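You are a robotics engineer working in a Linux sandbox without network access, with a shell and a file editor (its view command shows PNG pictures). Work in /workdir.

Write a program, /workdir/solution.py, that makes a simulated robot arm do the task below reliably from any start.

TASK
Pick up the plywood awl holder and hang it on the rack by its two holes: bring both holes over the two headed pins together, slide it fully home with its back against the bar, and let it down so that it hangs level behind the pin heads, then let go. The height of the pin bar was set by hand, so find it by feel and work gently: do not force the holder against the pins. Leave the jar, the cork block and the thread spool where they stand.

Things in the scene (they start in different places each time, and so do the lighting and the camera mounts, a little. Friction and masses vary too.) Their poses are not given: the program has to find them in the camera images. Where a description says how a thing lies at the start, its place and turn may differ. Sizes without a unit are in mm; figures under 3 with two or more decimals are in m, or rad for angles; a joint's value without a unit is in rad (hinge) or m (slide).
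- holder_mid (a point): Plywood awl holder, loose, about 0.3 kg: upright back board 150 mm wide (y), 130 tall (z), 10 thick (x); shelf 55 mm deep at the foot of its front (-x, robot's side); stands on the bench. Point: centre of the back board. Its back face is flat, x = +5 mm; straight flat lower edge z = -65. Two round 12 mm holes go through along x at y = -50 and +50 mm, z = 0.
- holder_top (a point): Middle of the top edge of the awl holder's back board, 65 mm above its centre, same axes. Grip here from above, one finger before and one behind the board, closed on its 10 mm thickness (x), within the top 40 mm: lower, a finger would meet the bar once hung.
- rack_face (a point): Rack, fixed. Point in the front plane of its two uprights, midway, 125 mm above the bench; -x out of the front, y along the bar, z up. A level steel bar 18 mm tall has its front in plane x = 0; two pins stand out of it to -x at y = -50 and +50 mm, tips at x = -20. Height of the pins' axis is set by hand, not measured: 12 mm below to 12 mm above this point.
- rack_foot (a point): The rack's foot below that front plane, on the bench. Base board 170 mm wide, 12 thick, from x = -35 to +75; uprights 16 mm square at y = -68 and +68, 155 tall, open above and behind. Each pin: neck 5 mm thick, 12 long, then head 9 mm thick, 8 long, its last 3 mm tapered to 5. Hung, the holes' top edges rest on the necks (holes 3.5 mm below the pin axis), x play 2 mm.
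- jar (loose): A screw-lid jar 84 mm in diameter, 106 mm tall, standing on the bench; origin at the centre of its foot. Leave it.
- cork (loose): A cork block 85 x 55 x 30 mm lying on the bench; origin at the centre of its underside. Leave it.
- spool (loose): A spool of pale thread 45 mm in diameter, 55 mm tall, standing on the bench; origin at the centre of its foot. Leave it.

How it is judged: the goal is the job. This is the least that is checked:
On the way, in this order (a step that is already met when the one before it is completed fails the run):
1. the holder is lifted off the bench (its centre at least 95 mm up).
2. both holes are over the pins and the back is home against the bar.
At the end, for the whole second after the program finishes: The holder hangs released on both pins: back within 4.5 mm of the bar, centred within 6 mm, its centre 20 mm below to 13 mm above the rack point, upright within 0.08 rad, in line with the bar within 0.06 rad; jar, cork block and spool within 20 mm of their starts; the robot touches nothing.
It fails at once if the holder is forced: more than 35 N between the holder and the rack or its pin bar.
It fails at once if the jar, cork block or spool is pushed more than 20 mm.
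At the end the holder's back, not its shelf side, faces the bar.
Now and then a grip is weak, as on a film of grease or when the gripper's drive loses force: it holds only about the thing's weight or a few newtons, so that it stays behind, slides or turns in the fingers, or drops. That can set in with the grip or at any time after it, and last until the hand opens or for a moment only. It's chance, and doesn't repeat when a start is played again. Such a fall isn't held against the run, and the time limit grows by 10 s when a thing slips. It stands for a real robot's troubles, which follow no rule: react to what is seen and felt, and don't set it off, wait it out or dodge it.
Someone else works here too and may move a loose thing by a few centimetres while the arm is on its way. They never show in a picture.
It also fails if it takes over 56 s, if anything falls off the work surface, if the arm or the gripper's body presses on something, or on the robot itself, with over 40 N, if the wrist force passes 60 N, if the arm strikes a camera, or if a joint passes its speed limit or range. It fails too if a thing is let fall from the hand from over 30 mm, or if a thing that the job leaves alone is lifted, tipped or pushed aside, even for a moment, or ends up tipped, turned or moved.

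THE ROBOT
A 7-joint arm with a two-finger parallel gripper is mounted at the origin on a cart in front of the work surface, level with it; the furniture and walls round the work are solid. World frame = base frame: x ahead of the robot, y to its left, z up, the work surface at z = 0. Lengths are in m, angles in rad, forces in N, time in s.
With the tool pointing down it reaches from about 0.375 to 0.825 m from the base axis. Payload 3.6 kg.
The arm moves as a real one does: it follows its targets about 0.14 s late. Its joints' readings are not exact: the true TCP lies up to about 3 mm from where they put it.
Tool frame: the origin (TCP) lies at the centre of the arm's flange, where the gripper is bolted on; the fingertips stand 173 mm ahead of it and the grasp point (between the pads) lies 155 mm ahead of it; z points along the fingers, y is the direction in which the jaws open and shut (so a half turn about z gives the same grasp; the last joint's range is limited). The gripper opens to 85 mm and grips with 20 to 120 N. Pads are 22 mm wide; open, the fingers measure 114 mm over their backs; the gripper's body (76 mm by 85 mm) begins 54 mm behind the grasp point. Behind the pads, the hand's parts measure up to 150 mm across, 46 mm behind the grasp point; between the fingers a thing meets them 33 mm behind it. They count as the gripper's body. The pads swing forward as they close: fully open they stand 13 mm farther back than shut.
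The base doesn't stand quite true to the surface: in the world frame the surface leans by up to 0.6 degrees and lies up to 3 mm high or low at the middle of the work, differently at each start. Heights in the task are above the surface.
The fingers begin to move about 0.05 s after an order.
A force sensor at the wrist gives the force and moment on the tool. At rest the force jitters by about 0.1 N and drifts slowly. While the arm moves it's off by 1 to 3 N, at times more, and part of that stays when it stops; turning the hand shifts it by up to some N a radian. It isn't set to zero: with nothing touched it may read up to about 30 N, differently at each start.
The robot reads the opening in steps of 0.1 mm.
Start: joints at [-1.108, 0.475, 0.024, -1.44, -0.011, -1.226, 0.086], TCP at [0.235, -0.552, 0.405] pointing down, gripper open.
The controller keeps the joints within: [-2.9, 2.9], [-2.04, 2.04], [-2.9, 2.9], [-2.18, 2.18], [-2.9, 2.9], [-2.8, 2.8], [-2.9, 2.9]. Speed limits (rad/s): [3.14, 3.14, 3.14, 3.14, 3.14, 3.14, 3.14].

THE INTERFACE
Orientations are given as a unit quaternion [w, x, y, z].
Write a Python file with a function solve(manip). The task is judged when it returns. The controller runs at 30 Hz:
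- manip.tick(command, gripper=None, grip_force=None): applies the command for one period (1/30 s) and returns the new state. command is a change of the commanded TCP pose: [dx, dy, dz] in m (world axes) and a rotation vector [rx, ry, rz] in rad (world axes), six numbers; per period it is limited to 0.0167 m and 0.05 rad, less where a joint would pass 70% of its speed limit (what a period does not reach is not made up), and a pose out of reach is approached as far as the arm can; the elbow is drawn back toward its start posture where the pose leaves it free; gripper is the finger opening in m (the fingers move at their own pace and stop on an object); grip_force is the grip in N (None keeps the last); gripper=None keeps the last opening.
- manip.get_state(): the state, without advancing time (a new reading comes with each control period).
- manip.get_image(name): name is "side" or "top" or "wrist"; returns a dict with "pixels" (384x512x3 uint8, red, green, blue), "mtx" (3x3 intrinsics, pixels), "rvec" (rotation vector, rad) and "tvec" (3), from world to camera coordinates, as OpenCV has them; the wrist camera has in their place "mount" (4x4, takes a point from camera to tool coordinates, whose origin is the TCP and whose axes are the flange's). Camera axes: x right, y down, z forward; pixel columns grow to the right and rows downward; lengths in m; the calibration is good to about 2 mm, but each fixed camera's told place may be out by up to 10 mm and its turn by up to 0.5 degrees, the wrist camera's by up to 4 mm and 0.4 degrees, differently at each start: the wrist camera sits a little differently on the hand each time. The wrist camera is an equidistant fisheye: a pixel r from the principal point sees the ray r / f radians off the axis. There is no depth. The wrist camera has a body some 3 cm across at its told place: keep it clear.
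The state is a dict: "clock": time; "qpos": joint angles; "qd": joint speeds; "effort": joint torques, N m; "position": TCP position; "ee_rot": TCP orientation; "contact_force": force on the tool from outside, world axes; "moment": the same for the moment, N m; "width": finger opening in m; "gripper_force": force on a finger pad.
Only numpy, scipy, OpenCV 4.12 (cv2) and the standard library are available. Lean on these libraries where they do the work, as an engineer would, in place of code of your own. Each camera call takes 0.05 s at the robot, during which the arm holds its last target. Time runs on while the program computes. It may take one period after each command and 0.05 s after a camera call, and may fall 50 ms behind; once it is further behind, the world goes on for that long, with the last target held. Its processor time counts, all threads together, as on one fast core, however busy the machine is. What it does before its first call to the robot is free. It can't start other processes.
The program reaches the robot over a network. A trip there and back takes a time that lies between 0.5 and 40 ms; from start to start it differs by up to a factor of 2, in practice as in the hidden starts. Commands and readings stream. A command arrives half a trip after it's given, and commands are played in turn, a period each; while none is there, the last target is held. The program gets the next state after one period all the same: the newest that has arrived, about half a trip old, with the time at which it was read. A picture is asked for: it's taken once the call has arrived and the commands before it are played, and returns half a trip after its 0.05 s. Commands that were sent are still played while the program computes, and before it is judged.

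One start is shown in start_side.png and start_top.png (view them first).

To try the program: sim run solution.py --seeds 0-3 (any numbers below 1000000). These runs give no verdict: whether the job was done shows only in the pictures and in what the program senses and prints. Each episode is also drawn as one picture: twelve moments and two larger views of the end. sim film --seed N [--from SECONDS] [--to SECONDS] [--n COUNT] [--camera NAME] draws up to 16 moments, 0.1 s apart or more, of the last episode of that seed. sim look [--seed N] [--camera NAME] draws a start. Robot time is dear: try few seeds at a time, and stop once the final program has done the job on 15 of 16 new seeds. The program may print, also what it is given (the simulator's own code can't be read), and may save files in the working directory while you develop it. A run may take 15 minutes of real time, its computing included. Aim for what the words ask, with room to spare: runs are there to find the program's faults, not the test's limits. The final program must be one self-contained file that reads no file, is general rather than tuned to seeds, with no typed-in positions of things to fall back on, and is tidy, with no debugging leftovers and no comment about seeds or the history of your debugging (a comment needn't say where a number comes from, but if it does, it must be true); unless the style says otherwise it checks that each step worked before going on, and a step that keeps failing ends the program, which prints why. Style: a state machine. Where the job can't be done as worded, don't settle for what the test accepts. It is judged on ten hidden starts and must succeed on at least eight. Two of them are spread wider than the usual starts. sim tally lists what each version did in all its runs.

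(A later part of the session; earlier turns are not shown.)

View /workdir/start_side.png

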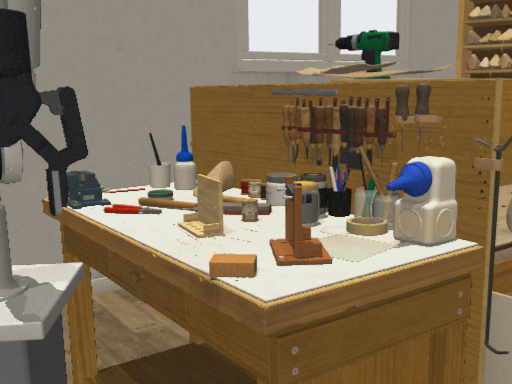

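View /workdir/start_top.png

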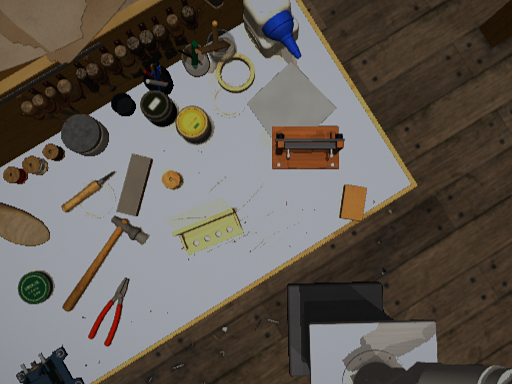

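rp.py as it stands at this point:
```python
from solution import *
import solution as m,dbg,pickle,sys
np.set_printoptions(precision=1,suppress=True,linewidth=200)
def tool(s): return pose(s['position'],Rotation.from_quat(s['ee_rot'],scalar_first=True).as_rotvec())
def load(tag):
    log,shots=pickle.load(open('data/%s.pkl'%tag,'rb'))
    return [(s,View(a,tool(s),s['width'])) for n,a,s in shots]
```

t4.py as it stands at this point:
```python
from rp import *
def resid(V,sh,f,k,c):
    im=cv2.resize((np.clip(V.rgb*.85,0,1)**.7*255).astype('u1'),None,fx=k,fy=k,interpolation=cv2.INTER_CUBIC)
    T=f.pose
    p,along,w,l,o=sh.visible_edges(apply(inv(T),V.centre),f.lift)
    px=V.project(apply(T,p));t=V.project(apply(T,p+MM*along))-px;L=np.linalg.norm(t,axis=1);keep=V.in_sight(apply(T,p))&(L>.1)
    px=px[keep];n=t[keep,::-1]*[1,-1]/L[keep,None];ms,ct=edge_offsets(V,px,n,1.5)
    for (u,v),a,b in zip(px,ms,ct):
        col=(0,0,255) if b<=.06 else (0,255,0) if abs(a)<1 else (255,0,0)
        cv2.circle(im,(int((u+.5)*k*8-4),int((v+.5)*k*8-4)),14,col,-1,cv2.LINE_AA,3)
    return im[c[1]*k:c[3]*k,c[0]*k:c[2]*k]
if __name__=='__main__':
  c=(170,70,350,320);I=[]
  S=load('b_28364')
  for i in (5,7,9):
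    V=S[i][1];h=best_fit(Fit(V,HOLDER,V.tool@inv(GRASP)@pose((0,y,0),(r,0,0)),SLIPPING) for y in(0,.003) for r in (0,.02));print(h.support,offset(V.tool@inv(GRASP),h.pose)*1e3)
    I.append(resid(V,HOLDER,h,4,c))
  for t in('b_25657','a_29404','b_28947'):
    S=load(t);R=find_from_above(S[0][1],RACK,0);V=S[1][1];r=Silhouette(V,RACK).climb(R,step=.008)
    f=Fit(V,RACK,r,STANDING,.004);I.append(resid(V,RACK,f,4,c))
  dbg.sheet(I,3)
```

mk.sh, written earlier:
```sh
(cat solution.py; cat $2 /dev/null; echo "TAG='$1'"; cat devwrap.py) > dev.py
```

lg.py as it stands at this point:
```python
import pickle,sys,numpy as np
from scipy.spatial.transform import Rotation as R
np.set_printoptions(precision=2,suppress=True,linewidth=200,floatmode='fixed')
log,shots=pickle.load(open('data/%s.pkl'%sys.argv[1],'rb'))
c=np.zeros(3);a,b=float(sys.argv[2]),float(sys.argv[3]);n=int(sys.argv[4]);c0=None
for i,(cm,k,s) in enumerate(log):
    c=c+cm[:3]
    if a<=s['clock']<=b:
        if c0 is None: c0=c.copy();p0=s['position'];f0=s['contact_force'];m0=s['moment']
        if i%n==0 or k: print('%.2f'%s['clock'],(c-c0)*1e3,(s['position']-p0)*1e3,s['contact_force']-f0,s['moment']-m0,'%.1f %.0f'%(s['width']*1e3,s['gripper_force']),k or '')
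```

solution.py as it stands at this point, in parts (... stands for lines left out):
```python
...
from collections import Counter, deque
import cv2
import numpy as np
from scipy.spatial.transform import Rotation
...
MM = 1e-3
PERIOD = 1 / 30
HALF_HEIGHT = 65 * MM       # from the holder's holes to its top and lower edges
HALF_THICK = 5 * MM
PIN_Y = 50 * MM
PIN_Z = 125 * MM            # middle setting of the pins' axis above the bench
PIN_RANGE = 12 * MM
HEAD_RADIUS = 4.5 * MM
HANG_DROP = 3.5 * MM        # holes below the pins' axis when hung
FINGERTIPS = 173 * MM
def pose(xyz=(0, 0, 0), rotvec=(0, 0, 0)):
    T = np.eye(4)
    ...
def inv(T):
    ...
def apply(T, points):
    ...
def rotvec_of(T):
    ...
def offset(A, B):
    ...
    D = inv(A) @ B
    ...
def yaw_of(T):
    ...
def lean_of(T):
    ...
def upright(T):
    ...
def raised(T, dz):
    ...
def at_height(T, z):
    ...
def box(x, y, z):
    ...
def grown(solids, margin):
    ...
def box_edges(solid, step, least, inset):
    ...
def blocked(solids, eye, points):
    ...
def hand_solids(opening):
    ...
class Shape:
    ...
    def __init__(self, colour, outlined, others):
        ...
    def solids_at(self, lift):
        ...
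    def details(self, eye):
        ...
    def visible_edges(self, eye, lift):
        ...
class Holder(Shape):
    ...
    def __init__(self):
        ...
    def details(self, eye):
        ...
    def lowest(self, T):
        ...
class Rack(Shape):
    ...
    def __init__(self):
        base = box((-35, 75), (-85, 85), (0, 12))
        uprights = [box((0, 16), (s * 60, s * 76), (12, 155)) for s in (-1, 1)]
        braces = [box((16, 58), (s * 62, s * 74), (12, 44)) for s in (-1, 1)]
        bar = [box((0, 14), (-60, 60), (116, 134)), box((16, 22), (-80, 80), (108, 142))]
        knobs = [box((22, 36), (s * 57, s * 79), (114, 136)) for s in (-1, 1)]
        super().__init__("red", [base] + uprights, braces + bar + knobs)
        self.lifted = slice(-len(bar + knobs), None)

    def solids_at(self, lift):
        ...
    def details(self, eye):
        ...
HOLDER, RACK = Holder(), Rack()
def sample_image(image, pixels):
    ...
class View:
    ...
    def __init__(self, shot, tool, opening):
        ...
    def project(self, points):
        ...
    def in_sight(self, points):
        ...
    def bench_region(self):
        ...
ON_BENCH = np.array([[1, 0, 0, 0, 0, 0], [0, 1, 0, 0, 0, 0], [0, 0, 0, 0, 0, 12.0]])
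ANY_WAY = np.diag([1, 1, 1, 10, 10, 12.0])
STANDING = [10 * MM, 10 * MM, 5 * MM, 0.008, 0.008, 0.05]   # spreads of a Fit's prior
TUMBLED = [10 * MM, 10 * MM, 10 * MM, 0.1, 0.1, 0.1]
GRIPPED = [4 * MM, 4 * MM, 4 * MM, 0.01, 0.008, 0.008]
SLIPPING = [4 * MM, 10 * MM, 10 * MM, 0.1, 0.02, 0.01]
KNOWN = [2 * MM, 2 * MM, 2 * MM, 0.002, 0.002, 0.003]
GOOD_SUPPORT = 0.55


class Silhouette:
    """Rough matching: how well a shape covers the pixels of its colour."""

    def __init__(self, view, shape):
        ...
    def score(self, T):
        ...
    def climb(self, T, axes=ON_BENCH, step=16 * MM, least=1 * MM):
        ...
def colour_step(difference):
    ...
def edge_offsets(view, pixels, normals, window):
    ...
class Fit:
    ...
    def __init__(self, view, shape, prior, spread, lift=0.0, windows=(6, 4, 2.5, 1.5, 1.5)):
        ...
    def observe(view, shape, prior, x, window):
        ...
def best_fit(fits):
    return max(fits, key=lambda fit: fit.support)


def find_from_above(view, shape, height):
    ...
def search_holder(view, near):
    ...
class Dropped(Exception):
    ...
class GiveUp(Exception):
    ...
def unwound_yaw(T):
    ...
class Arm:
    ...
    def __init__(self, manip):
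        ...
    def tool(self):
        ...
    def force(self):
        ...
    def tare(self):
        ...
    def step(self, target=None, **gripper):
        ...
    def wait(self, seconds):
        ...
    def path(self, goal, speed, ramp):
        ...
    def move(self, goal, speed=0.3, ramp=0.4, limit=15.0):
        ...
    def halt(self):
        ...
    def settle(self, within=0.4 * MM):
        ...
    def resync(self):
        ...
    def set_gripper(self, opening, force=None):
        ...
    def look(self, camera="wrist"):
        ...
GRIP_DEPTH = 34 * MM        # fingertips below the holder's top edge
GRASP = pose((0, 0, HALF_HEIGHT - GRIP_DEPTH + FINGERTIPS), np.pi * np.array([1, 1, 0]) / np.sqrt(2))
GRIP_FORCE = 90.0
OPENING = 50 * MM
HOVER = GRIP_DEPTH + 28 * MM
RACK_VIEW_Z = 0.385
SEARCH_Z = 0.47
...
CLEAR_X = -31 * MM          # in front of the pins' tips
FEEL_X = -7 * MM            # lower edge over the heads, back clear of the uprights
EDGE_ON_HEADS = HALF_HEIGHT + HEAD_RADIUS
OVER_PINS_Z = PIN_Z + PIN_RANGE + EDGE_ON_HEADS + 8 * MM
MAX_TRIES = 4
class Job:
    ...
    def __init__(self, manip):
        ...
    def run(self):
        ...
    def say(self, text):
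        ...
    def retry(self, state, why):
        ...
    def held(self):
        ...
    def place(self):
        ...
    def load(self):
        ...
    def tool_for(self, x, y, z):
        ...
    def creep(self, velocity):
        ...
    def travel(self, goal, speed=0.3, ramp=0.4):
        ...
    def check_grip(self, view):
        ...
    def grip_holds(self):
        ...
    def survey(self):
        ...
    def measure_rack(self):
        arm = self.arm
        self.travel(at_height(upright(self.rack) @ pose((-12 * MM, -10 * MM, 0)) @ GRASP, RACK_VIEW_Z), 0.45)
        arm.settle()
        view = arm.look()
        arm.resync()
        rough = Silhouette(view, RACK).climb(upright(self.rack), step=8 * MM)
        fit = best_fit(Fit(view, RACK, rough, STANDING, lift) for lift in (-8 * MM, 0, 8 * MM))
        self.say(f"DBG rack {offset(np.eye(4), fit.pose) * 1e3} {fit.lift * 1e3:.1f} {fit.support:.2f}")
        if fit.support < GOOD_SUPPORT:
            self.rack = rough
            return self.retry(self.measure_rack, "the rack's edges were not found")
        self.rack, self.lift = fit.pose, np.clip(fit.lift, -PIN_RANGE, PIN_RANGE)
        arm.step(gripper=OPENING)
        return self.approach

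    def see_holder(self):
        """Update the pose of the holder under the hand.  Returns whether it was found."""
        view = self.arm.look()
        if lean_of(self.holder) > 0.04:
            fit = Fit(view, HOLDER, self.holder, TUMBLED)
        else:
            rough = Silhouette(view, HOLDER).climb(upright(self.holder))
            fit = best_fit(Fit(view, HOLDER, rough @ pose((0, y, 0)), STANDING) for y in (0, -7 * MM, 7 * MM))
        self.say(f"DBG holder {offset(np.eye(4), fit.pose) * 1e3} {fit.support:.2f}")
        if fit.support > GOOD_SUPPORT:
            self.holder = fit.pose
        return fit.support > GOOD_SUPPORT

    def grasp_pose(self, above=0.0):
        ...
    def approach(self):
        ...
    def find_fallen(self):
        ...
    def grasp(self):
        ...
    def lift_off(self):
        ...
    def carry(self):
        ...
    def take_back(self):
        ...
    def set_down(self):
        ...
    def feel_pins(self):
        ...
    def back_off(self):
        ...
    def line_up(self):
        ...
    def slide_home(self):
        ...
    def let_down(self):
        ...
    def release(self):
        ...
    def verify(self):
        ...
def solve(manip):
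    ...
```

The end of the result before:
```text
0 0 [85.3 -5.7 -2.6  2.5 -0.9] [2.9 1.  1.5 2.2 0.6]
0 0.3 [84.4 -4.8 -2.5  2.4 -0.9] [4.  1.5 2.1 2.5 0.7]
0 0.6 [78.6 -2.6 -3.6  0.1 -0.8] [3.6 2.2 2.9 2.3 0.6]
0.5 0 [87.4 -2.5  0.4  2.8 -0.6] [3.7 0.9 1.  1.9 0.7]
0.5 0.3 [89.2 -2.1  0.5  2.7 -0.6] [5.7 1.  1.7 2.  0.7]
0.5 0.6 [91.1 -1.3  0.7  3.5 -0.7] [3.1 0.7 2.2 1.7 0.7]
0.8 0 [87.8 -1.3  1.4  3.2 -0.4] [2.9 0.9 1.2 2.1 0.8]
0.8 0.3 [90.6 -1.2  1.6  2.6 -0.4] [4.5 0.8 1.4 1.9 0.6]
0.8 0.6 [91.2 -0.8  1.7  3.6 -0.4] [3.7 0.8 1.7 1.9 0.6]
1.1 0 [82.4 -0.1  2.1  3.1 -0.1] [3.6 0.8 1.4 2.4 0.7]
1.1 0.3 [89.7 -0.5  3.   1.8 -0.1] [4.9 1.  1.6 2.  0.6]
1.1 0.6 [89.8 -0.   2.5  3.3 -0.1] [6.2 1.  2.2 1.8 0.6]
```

```bash
cd /workdir; python3 - <<'E'
s=open('solution.py').read()
def rep(a,b):
    global s
    assert s.count(a)==1,a
    s=s.replace(a,b)
rep('''        base = box((-35, 75), (-85, 85), (0, 12))
        uprights = [box((0, 16), (s * 60, s * 76), (12, 155)) for s in (-1, 1)]
''','''        # The wooden parts have rounded edges, so their outlines look a little undersize.
        base = grown(box((-35, 75), (-85, 85), (0, 12)), -0.7 * MM)
        uprights = [grown(box((0, 16), (s * 60, s * 76), (10.8, 155)), -0.5 * MM) for s in (-1, 1)]
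''')
rep('GOOD_SUPPORT = 0.55','GOOD_SUPPORT = 0.65')
rep('''    return max(fits, key=lambda fit: fit.support)
''','''    """The best supported of the fits; an almost perfect one ends the search."""
    best = None
    for fit in fits:
        if best is None or fit.support > best.support:
            best = fit
        if best.support > 0.96:
            break
    return best
''')
rep('''for y in (0, -7 * MM, 7 * MM))''','''for y in np.array([0, -6, 6, -12, 12]) * MM)''')
rep('''for lift in (-8 * MM, 0, 8 * MM))''','''for lift in np.arange(-10, 11, 5) * MM)''')
open('solution.py','w').write(s)
E
sh mk.sh c; sim run dev.py --seeds 5-5 | grep -v drawn;  sim run dev.py --seeds 8-15 | grep -v drawn
```

```text
seed 5: ran (22.12 s, 0.28 s of it while the program computed)
  peaks (forces smoothed over 0.04 s; joint_speed as a share of its limit): {'wrist_N': 11.66, 'joint_speed': 0.24}
  printed:
      3.0 s  DBG rack [ 613.2  244.3   -6.3    7.     3.3 -127.3] -1.0 0.92
      5.1 s  DBG holder [394.3 271.7  57.   -0.5   2.6 561.4] 0.79
      6.6 s  DBG holder [393.5 272.4  59.9   6.8   0.4 562.1] 0.99
      7.2 s  DBG in hand [ 1.1  0.5  3.8  5.7  1.3 -2.6] 0.99
      7.9 s  DBG grip [ 0.  -0.   0.2  0.1 -1.  -0.4] 0.99 88
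     10.3 s  DBG grip [ 0.1  0.  -0.5 -0.6 -0.2 -0.4] 0.98 88
     12.9 s  DBG touch -0.1 [ -6.9   0.9 193.4] [-0.7  0.1  2.1]
     13.3 s  pins felt -1.1 mm from their middle setting
     15.0 s  DBG grip [ 0.1 -0.  -0.2 -0.3 -1.1 -0. ] 0.96 88
     15.0 s  DBG rack again [-0.   0.1  1.1 -0.5 -0.2  0.3] 0.93 [-30.7   0.9 124. ]
     18.2 s  DBG home [  0.    0.3 123.5] [-2.7 -0.5  0.4] [0. 0.]
     19.3 s  DBG seated [  0.2   1.  120.5] -3.5 [-6.1 -0.5  8.2]
     20.8 s  DBG hung [ 0.3  1.3  1.2 -5.1 -5.9  1.4] 0.93
     20.8 s  the holder hangs on both pins
    saved c_28947
1 run
seed 8: ran (21.8 s, 0.23 s of it while the program computed)
  peaks (forces smoothed over 0.04 s; joint_speed as a share of its limit): {'wrist_N': 11.25, 'joint_speed': 0.29}; upsets: ['holder was moved 16 mm at 4.5 s']
  printed:
      3.4 s  DBG rack [628.6 129.9  -2.9  -1.5   2.6 174.4] -0.5 0.91
      5.4 s  DBG holder [ 421.5  283.9   64.8   -0.3   -0.3 -138.6] 0.98
      6.7 s  DBG holder [ 420.8  283.6   64.3   -0.4    0.8 -138.1] 1.00
      7.3 s  DBG in hand [-1.2 -0.7 -0.8 -3.1  1.3 -2.8] 0.99
      8.0 s  DBG grip [ 0.1 -0.  -0.2 -0.9 -2.4 -0.7] 1.00 88
     10.4 s  DBG grip [ 0.2  0.1  0.  -0.3 -3.8 -0.1] 1.00 88
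     13.0 s  DBG touch -0.1 [ -6.6   0.8 193.9] [ 0.1 -0.   2.1]
     13.3 s  pins felt -0.6 mm from their middle setting
     14.9 s  DBG grip [ 0.2  0.1  0.  -0.4 -3.1 -0.6] 1.00 88
     14.9 s  DBG rack again [-0.4  0.1  0.9 -0.9 -0.3  0.2] 0.96 [-30.5   0.4 124.6]
     17.9 s  DBG home [ -0.3   0.4 124.1] [-2.5 -0.3  0.7] [0. 0.]
     18.9 s  DBG seated [ -0.2   0.7 120.9] -3.5 [-4.   0.   6.3]
     20.5 s  DBG hung [-0.   0.6 -0.2 -2.1 -1.7  0.9] 0.95
     20.5 s  the holder hangs on both pins
    saved c_28247
seed 9: ran (22.34 s, 0.23 s of it while the program computed)
  peaks (forces smoothed over 0.04 s; joint_speed as a share of its limit): {'wrist_N': 12.31, 'joint_speed': 0.33}; upsets: ['holder was moved 22 mm at 4.5 s']
  printed:
      3.5 s  DBG rack [611.6 133.4  -2.6   1.9   9.6 171.4] 9.3 0.80
      5.3 s  DBG holder [ 467.3  318.6   63.3   -2.4    6.1 -185.6] 0.97
      5.3 s  the holder is not under the hand; next: approach
      6.2 s  DBG holder [ 466.9  318.3   63.6   -2.6    6.2 -185.2] 0.97
      7.5 s  DBG holder [ 466.7  318.2   63.6   -2.     5.5 -184.9] 0.98
      8.1 s  DBG in hand [ 1.5  0.3  0.6  0.2  4.9 -0.2] 1.00
      8.9 s  DBG grip [ 0.2  0.1  0.   0.6 -2.4  0.7] 1.00 88
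     11.2 s  DBG grip [ 0.3  0.3  0.4  0.8 -3.7  0.7] 0.99 88
     13.3 s  DBG touch 0.0 [ -6.6   0.9 203.8] [-0.3  0.1  2. ]
     13.7 s  pins felt +9.3 mm from their middle setting
     15.3 s  DBG grip [ 0.2  0.3  0.6  1.5 -3.7  0.2] 0.99 88
     15.3 s  DBG rack again [ 0.1  0.1 -0.4 -1.2 -0.1  0.3] 0.96 [-30.5  -0.  134.6]
     18.4 s  DBG home [ -0.3   0.8 134.1] [-3.   0.   0.9] [0. 0.]
     19.5 s  DBG seated [ -0.2   0.7 130.8] -3.5 [-4.1 -0.  11.1]
     21.0 s  DBG hung [ 0.   0.8  1.2 -2.5 -4.  -0.1] 0.92
     21.0 s  the holder hangs on both pins
    saved c_29524
seed 10: ran (22.38 s, 0.28 s of it while the program computed)
  peaks (forces smoothed over 0.04 s; joint_speed as a share of its limit): {'wrist_N': 9.83, 'joint_speed': 0.22}
  printed:
      3.0 s  DBG rack [ 643.3   94.9   -4.6    4.5   14.8 -205.1] 5.2 0.94
      5.5 s  DBG holder [412.9 296.7  65.6   2.6   6.1 202. ] 0.92
      6.8 s  DBG holder [412.5 296.5  64.6   1.8   8.  201.5] 0.97
      7.4 s  DBG in hand [-2.7 -0.2 -2.1  0.8  8.5  0.2] 0.99
      8.1 s  DBG grip [ 0.2 -0.1 -0.6 -1.7 -2.   0.4] 0.97 88
     10.6 s  DBG grip [  0.3  -1.2  -0.8 -19.1  -3.9   0.4] 0.97 88
     10.6 s  DBG regrip [  0.3  -1.3  -1.3 -21.4  -2.8  -0. ] 0.97
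     10.6 s  the holder has slipped: 3 mm down, turned -0.02 rad
     10.9 s  DBG grip [ 0.  -0.  -0.4 -0.3  1.2  0.6] 0.95 88
     13.4 s  DBG touch -0.9 [ -6.5   0.8 198.8] [-0.5  0.7  2.8]
     13.7 s  pins felt +4.3 mm from their middle setting
     15.4 s  DBG grip [ 0.   1.   0.3 -9.5  0.6  2.5] 0.94 88
     15.4 s  DBG rack again [ 0.8 -0.3 -0.8 -0.2 -0.   0.3] 0.92 [-30.7   1.2 129.6]
     18.5 s  DBG home [  0.4   0.8 129.1] [-2.9 -0.5  0.9] [0. 0.]
     19.6 s  DBG seated [  0.6   1.1 125.9] -3.4 [-5.8  0.4  9.3]
     21.1 s  DBG hung [ 0.3  1.   0.5 -2.9 -3.8  3.2] 0.95
     21.1 s  the holder hangs on both pins
    saved c_27669
seed 11: ran (23.58 s, 0.27 s of it while the program computed)
  peaks (forces smoothed over 0.04 s; joint_speed as a share of its limit): {'wrist_N': 12.79, 'joint_speed': 0.4}
  printed:
      3.4 s  DBG rack [ 642.2  140.4   -5.9   -3.6   -6.4 -279.4] -8.1 0.92
      5.6 s  DBG holder [ 503.7  236.1   59.    -4.6   -9.3 -692.7] 0.99
      5.6 s  the holder is not under the hand; next: approach
      6.6 s  DBG holder [ 503.3  236.4   57.8   -5.6   -6.7 -691.9] 1.00
      7.9 s  DBG holder [ 503.1  236.6   58.6   -5.2   -8.3 -692.5] 0.93
      8.6 s  DBG in hand [ 1.4  1.2  1.3 -0.  -2.1 -0.5] 1.00
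      9.3 s  DBG grip [ 0.  -0.   0.2 -0.2 -0.7 -0.3] 1.00 88
     11.2 s  DBG grip [ 0.1  0.6  1.3 -6.4 -2.4  0.7] 0.96 88
     14.5 s  DBG touch -1.9 [ -6.9   0.1 184.4] [-0.4  0.   1.9]
     14.9 s  pins felt -10.1 mm from their middle setting
     16.6 s  DBG grip [ 0.   0.1  0.9  0.8 -1.8 -0.4] 0.97 88
     16.6 s  DBG rack again [-0.3  0.3  0.1  0.  -0.3  0.6] 0.96 [-30.8   0.1 115.2]
     19.7 s  DBG home [ -0.4   0.3 114.6] [-2.8 -0.9  0.2] [0. 0.]
     20.7 s  DBG seated [ -0.2   2.2 112.3] -2.6 [-7.9 -2.   9.6]
     22.3 s  DBG hung [ -0.8  -0.    0.6  -5.3 -16.    1. ] 0.98
     22.3 s  the holder hangs on both pins
    saved c_27742
seed 12: ran (21.66 s, 0.26 s of it while the program computed)
  peaks (forces smoothed over 0.04 s; joint_speed as a share of its limit): {'wrist_N': 8.06, 'joint_speed': 0.23}
  printed:
      3.4 s  DBG rack [ 572.1  172.1    1.8   -3.3   -0.6 -190.3] 4.6 0.87
      5.5 s  DBG holder [ 440.3  286.2   65.4   -6.7   -1.4 -243.3] 0.95
      6.8 s  DBG holder [ 440.1  286.4   66.1   -5.    -2.5 -242.1] 1.00
      7.4 s  DBG in hand [-0.   1.1  1.1 -3.7  1.3 -1.8] 1.00
      8.1 s  DBG grip [-0.1  0.  -0.4  1.3  1.6 -0.6] 1.00 44
     10.0 s  DBG grip [-0.   0.6 -2.3 -5.9  0.7 -0.3] 0.97 90
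     10.0 s  DBG regrip [-0.   0.6 -2.6 -6.9  1.4 -0.3] 0.97
     10.0 s  the holder has slipped: 2 mm down, turned -0.01 rad
     10.3 s  DBG grip [ 0.   0.2  0.1 -2.3  0.1  0.3] 0.96 90
     12.5 s  DBG touch 0.5 [ -6.8   0.2 199.6] [-0.5  1.3  2.6]
     12.8 s  pins felt +5.1 mm from their middle setting
     14.6 s  DBG grip [ 0.1  0.7  0.9 -7.  -0.8  1. ] 0.96 90
     14.6 s  DBG rack again [ 0.   0.2 -0.  -1.2 -0.1 -0. ] 0.99 [-30.8   0.1 130.3]
     17.7 s  DBG home [  0.1  -0.  129.9] [-2.6 -0.9  0.3] [0. 0.]
     18.8 s  DBG seated [  0.3   2.8 127.3] -2.8 [-4.8 -1.3  7. ]
     20.4 s  DBG hung [ -0.6   1.8   1.5 -26.5 -16.9   1.2] 0.99
     20.4 s  the holder hangs on both pins
    saved c_26692
seed 13: ran (32.52 s, 0.73 s of it while the program computed)
  peaks (forces smoothed over 0.04 s; joint_speed as a share of its limit): {'wrist_N': 9.3, 'joint_speed': 0.25}; upsets: ['holder was moved 32 mm at 3.9 s']
  printed:
      3.1 s  DBG rack [ 576.9  193.3   -1.1    7.8    7.7 -139.5] 3.4 0.87
      4.9 s  DBG holder [ 425.3  408.8   65.4    1.     4.  -338.5] 0.97
      4.9 s  the holder is not under the hand; next: approach
      5.9 s  DBG holder [ 424.3  409.3   65.7    1.4    4.  -337.5] 0.99
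      7.1 s  DBG holder [ 424.   409.4   65.7    1.8    3.6 -337.5] 0.96
      7.7 s  DBG in hand [ 2.   0.9  0.3  2.1  4.9 -1.1] 0.95
      8.5 s  DBG grip [  0.5  -0.  -12.6   1.8  -9.6  -0.1] 0.97 36
      8.5 s  DBG regrip [  0.5  -0.1 -14.1  -0.4  -6.1   0.1] 0.97
      8.5 s  the holder has slipped: 14 mm down, turned 0.00 rad
      8.5 s  the holder did not come up with the hand; next: set_down
     10.8 s  DBG holder [ 428.2  410.2   64.7   -0.4    5.1 -338.9] 0.97
     12.0 s  DBG holder [ 427.9  410.2   65.7    1.8    3.6 -338.9] 0.97
     12.6 s  DBG in hand [ 1.9 -0.5  0.4  0.1  5.9 -1.6] 0.94
     13.4 s  DBG grip [  0.3  -0.2 -12.3   0.7  -6.2   0.1] 0.96 18
     13.4 s  DBG regrip [  0.3  -0.3 -14.2  -0.1  -1.5   0.5] 0.96
     13.4 s  the holder has slipped: 14 mm down, turned 0.00 rad
     13.4 s  the holder did not come up with the hand; next: set_down
     16.0 s  DBG holder [ 431.7  410.6   65.6   -2.2    4.2 -339.3] 0.96
     17.3 s  DBG holder [ 431.3  410.3   65.6    0.6    4.2 -339.4] 0.96
     17.9 s  DBG in hand [ 1.9 -1.1 -0.4 -2.   5.3 -1.7] 0.95
     18.7 s  DBG grip [ 0.   0.1  0.   2.6 -0.6  0.2] 0.93 88
     21.0 s  DBG grip [ 0.1  0.4 -0.1  0.4  0.2  0.9] 0.95 88
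     23.5 s  DBG touch -0.7 [ -6.7   0.8 197.3] [-0.3  0.8  2.9]
     23.8 s  pins felt +2.8 mm from their middle setting
     25.5 s  DBG grip [ 0.   0.3 -0.2 -0.2  0.8  0.8] 0.95 88
     25.5 s  DBG rack again [-0.2  0.   0.5 -0.4 -0.1  0.6] 0.99 [-30.7   0.8 128. ]
     28.5 s  DBG home [  0.    0.7 127.5] [-2.8 -0.1  0.7] [0. 0.]
     29.7 s  DBG seated [  0.2   0.8 124.3] -3.4 [-5.5  0.   7.6]
     31.2 s  DBG hung [ 0.2  0.8  0.8 -2.9 -6.7  0.6] 0.98
     31.2 s  the holder hangs on both pins
    saved c_30328
seed 14: ran (9.95 s, 0.5 s of it while the program computed)
  peaks (forces smoothed over 0.04 s; joint_speed as a share of its limit): {'wrist_N': 2.06, 'joint_speed': 0.23}
  printed:
      4.0 s  DBG rack [611.7  68.4  -0.6   0.4  12.5 223.4] -3.8 0.33
      4.0 s  the rack's edges were not found; next: measure_rack
      5.4 s  DBG rack [612.7  62.9   0.2   4.1   9.9 221.9] -0.1 0.27
      5.4 s  the rack's edges were not found; next: measure_rack
      7.4 s  DBG rack [612.5  63.7   0.4  -4.4  14.2 221.5] -4.6 0.18
      7.4 s  the rack's edges were not found; next: measure_rack
      8.5 s  DBG rack [612.6  62.9   0.6  -4.5  13.2 221.8] -3.9 0.23
      8.5 s  giving up: the rack's edges were not found, 4 times
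    saved c_30032
seed 15: ran (20.98 s, 0.2 s of it while the program computed)
  peaks (forces smoothed over 0.04 s; joint_speed as a share of its limit): {'wrist_N': 10.21, 'joint_speed': 0.34}
  printed:
      3.1 s  DBG rack [ 566.9  217.3   -3.4    1.3    4.8 -270.1] 6.3 0.96
      4.8 s  DBG holder [453.2 219.1  62.7   1.1   0.4 309.6] 0.99
      6.1 s  DBG holder [452.4 219.8  62.   -0.2   1.9 311.8] 1.00
      6.8 s  DBG in hand [-3.5  0.7 -0.  -0.5  1.8 -2.9] 0.90
      7.6 s  DBG grip [-0.  -0.1 -0.4 -1.2  0.5  0.3] 0.91 88
      9.5 s  DBG grip [ 0.1  0.  -0.3  0.4 -0.1 -0.5] 0.85 88
     11.6 s  DBG touch 0.0 [ -6.8   0.6 200.9] [-0.6  0.6  2.4]
     12.0 s  pins felt +6.4 mm from their middle setting
     13.7 s  DBG grip [ 0.  -0.1 -0.4 -1.1  0.9  0.6] 0.93 88
     13.7 s  DBG rack again [ 0.4  0.4  0.3 -0.2 -0.2  0.3] 0.98 [-30.9   1.1 131.6]
     16.9 s  DBG home [  0.3  -0.1 131.2] [-2.6 -0.5  1.1] [0. 0.]
     18.1 s  DBG seated [  0.5   1.2 128.1] -3.3 [-5.8 -1.2  8.9]
     19.7 s  DBG hung [ 0.2  0.3 -0.2 -0.3 -3.4  1.2] 1.00
     19.7 s  the holder hangs on both pins
    saved c_29383
8 run
```

```bash
cd /workdir; cat > gf.py <<'E'
import pickle,sys
for t in sys.argv[1:]:
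    log,_=pickle.load(open('data/%s.pkl'%t,'rb'));o=[];p=None
    for c,k,s in log:
        if p is None or abs(s['gripper_force']-p)>6: p=s['gripper_force'];o.append('%.2f:%.0fN/%.1f'%(s['clock'],p,s['width']*1e3))
    print(t,' '.join(o))
E
python3 gf.py $(ls data | grep '^[bc]_' | sed s/.pkl//); python3 lg.py c_26692 17.2 19.8 2
cat > t9.py <<'E'
from rp import *
from t4 import resid
S=load('c_30032');V=S[1][1];R=find_from_above(S[0][1],RACK,0);r=Silhouette(V,RACK).climb(R,step=.008)
I=[dbg.draw(m,S[0][1],[(RACK,R,0)],2),dbg.draw(m,V,[(RACK,r,0)],2),cv2.resize(cv2.cvtColor((Silhouette(V,RACK).vote*127+128).astype('u1'),8),None,fx=2,fy=2)]
V=load('c_26692')[-1][1];I.append(dbg.draw(m,V,[],4,(128,90,384,282)))
dbg.sheet(I,2)
E
python3 t9.py
```

View /workdir/pics/o.png

```text
b_25657 0.23:0N/85.5 6.19:84N/8.8 17.48:0N/11.2
b_26209 0.23:0N/85.5 5.99:88N/8.9 17.87:0N/11.3
b_28364 0.23:0N/85.5 8.26:88N/8.9 8.53:45N/9.4 8.57:39N/9.4 10.34:89N/8.8 20.84:0N/11.2
b_28947 0.22:0N/85.5 6.50:38N/9.4 6.53:88N/9.0
b_29153 0.22:0N/85.5 7.75:38N/9.4 7.78:88N/9.0 18.98:0N/10.4
b_29818 0.22:0N/85.5 8.59:39N/9.4 8.62:88N/9.0 21.23:0N/10.4
c_26692 0.23:0N/85.5 7.17:87N/8.9 7.45:76N/9.0 7.48:52N/9.3 7.55:46N/9.4 8.40:89N/8.6 18.94:0N/11.1
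c_27669 0.23:0N/85.5 7.18:88N/8.9 19.70:0N/12.4
c_27742 0.23:0N/85.5 8.30:39N/9.4 8.33:89N/9.0 20.86:0N/10.4
c_28247 0.23:0N/85.5 7.04:87N/8.9 19.08:0N/11.2
c_28947 0.23:0N/85.5 6.94:40N/9.4 6.97:88N/9.0 19.39:0N/10.4
c_29383 0.23:0N/85.5 6.51:35N/9.4 6.54:90N/8.8 18.25:2N/10.1
c_29524 0.23:0N/85.5 7.87:37N/9.4 7.90:88N/8.9 19.60:2N/10.3
c_30032 0.23:0N/85.5
c_30328 0.23:0N/85.5 7.47:88N/8.9 7.79:39N/9.4 8.09:32N/9.6 8.19:26N/9.4 8.29:34N/9.3 9.07:0N/11.6 12.34:88N/8.9 12.66:20N/9.7 13.06:13N/9.7 14.07:20N/9.6 14.27:0N/12.0 17.70:87N/8.9 29.80:0N/11.2
17.21 [0.00 0.00 0.00] [0.00 0.00 0.00] [0.00 0.00 0.00] [0.00 0.00 0.00] 8.6 90 
17.27 [ 0.33 -0.06  0.00] [ 0.34 -0.06  0.01] [-0.09 -0.16 -0.23] [ 0.00 -0.00 -0.00] 8.6 90 
17.34 [ 0.65 -0.13  0.00] [ 0.67 -0.12  0.02] [-0.30  0.09 -0.28] [-0.01 -0.00  0.00] 8.6 90 
17.41 [ 0.98 -0.19  0.00] [ 1.00 -0.18  0.02] [-0.43  0.17 -0.15] [-0.01  0.01  0.00] 8.6 90 
17.48 [ 1.31 -0.25  0.00] [ 1.33 -0.25  0.02] [-0.15 -0.01  0.02] [-0.00 -0.00 -0.00] 8.6 90 
17.54 [ 1.64 -0.32  0.00] [ 1.66 -0.30  0.02] [-0.14  0.01 -0.03] [0.02 0.03 0.00] 8.6 90 
17.61 [ 1.96 -0.38  0.00] [ 1.85 -0.37 -0.00] [-0.31  0.18 -0.28] [0.04 0.06 0.02] 8.6 90 
17.68 [ 2.29 -0.44  0.00] [ 2.01 -0.40 -0.07] [-1.50  0.06  0.29] [0.05 0.30 0.06] 8.6 90 
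17.74 [ 2.56 -0.49  0.00] [ 2.14 -0.32 -0.19] [-2.78 -0.27  0.29] [0.02 0.51 0.05] 8.6 90 
17.81 [ 2.48 -0.48 -0.33] [ 2.27 -0.11 -0.30] [-3.63 -0.34  0.27] [-0.03  0.68  0.01] 8.6 90 
17.88 [ 2.34 -0.45 -0.66] [ 2.35  0.23 -0.42] [-3.54 -0.20 -0.10] [-0.02  0.66 -0.01] 8.6 90 
17.94 [ 2.23 -0.43 -1.00] [ 2.37  0.58 -0.50] [-2.48  0.07  0.17] [-0.03  0.46 -0.00] 8.6 90 
18.01 [ 2.18 -0.43 -1.33] [ 2.37  0.83 -0.56] [-2.84 -0.09  0.41] [-0.01  0.56  0.00] 8.6 90 
18.07 [ 2.08 -0.41 -1.66] [ 2.38  1.08 -0.70] [-4.07 -0.26  0.35] [-0.05  0.78 -0.00] 8.6 90 
18.14 [ 1.90 -0.37 -2.00] [ 2.38  1.58 -0.84] [-4.44 -0.62  0.05] [-0.07  0.91 -0.00] 8.6 90 
18.21 [ 1.73 -0.34 -2.33] [ 2.36  2.36 -0.96] [-4.68 -0.23  0.18] [-0.08  0.88 -0.08] 8.6 90 
18.27 [ 1.50 -0.30 -2.67] [ 2.42  2.47 -1.01] [-6.98  1.78  1.57] [ 0.28  1.38 -0.06] 8.6 90 
18.34 [ 1.24 -0.25 -3.00] [ 2.43  2.45 -1.03] [-8.06  1.49  1.93] [ 0.22  1.61 -0.06] 8.6 90 
18.41 [ 0.98 -0.20 -3.33] [ 2.38  2.43 -1.22] [-7.45  1.56  2.19] [ 0.26  1.55 -0.06] 8.6 90 
18.48 [ 0.72 -0.15 -3.67] [ 2.28  2.39 -1.52] [-7.25  1.73  2.07] [ 0.28  1.45 -0.06] 8.6 90 
18.54 [ 0.45 -0.10 -4.00] [ 2.18  2.32 -1.83] [-6.80  1.16  2.07] [ 0.22  1.33 -0.06] 8.6 90 
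18.61 [ 0.19 -0.05 -4.33] [ 2.08  2.21 -2.14] [-6.08  0.12  2.51] [ 0.07  1.20 -0.06] 8.6 90 
18.68 [-0.07 -0.00 -4.67] [ 1.99  2.13 -2.39] [-5.54 -0.02  3.70] [-0.07  1.14 -0.07] 8.6 90 
18.74 [-0.31  0.04 -5.00] [ 1.91  2.07 -2.61] [-5.12  0.15  5.37] [-0.19  1.13 -0.06] 8.6 90 
18.81 [-0.55  0.09 -5.33] [ 1.82  1.99 -2.83] [-4.97 -0.27  6.91] [-0.34  1.09 -0.05] 8.6 91 
18.88 [ 1.09  2.12 -2.83] [ 1.74  1.89 -3.04] [-4.91 -0.42  7.77] [-0.46  1.07 -0.06] 8.6 91 {'gripper': 0.036000000000000004, 'grip_force': None}
18.94 [ 1.09  2.12 -2.83] [ 1.85  1.88 -3.15] [-1.00 -0.04  3.07] [-0.00  0.16 -0.02] 11.1 0 
19.01 [ 1.09  2.12 -2.83] [ 2.84  1.90 -2.93] [1.61 0.60 3.99] [ 0.05 -0.04 -0.01] 20.8 0 
19.07 [ 1.09  2.12 -2.83] [ 2.54  1.22 -2.94] [-0.19 -0.04  3.87] [ 0.01  0.05 -0.01] 30.6 0 
19.14 [ 1.09  2.12 -2.83] [ 2.45  0.37 -3.02] [-0.45  0.40  3.63] [ 0.00  0.06 -0.01] 35.9 0 
19.21 [ 1.09  2.12 -2.83] [ 2.72 -0.65 -3.03] [-0.01  0.84  3.56] [ 0.00  0.05 -0.02] 36.0 0 
19.27 [ 1.09  2.12 -2.83] [ 3.08 -1.93 -3.01] [-0.03  0.10  3.60] [ 0.01  0.05 -0.01] 36.0 0 
19.34 [ 1.09  2.12 -2.41] [ 3.00 -1.71 -3.00] [0.96 0.47 4.19] [-0.01  0.02 -0.02] 36.0 0 
19.41 [1.09 2.12 0.02] [ 2.62 -0.61 -3.02] [0.25 0.51 3.89] [ 0.02  0.06 -0.02] 36.0 0 
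19.48 [1.09 2.12 5.44] [ 2.45  0.13 -2.72] [0.03 0.13 3.59] [ 0.01  0.05 -0.01] 36.0 0 
19.54 [ 1.09  2.12 12.88] [ 2.49  0.68 -1.71] [-0.21  0.28  3.00] [ 0.01  0.03 -0.01] 36.0 0 
19.61 [ 1.09  2.12 20.74] [2.38 1.16 1.98] [0.05 0.40 2.56] [ 0.01  0.05 -0.01] 36.0 0 
19.68 [ 1.09  2.12 28.59] [2.37 1.63 8.73] [-0.25  0.45  3.63] [ 0.01  0.04 -0.02] 36.0 0 
19.74 [ 1.09  2.12 36.45] [ 2.29  1.94 16.69] [-0.02 -0.33  3.31] [ 0.02  0.04 -0.00] 36.0 0
```

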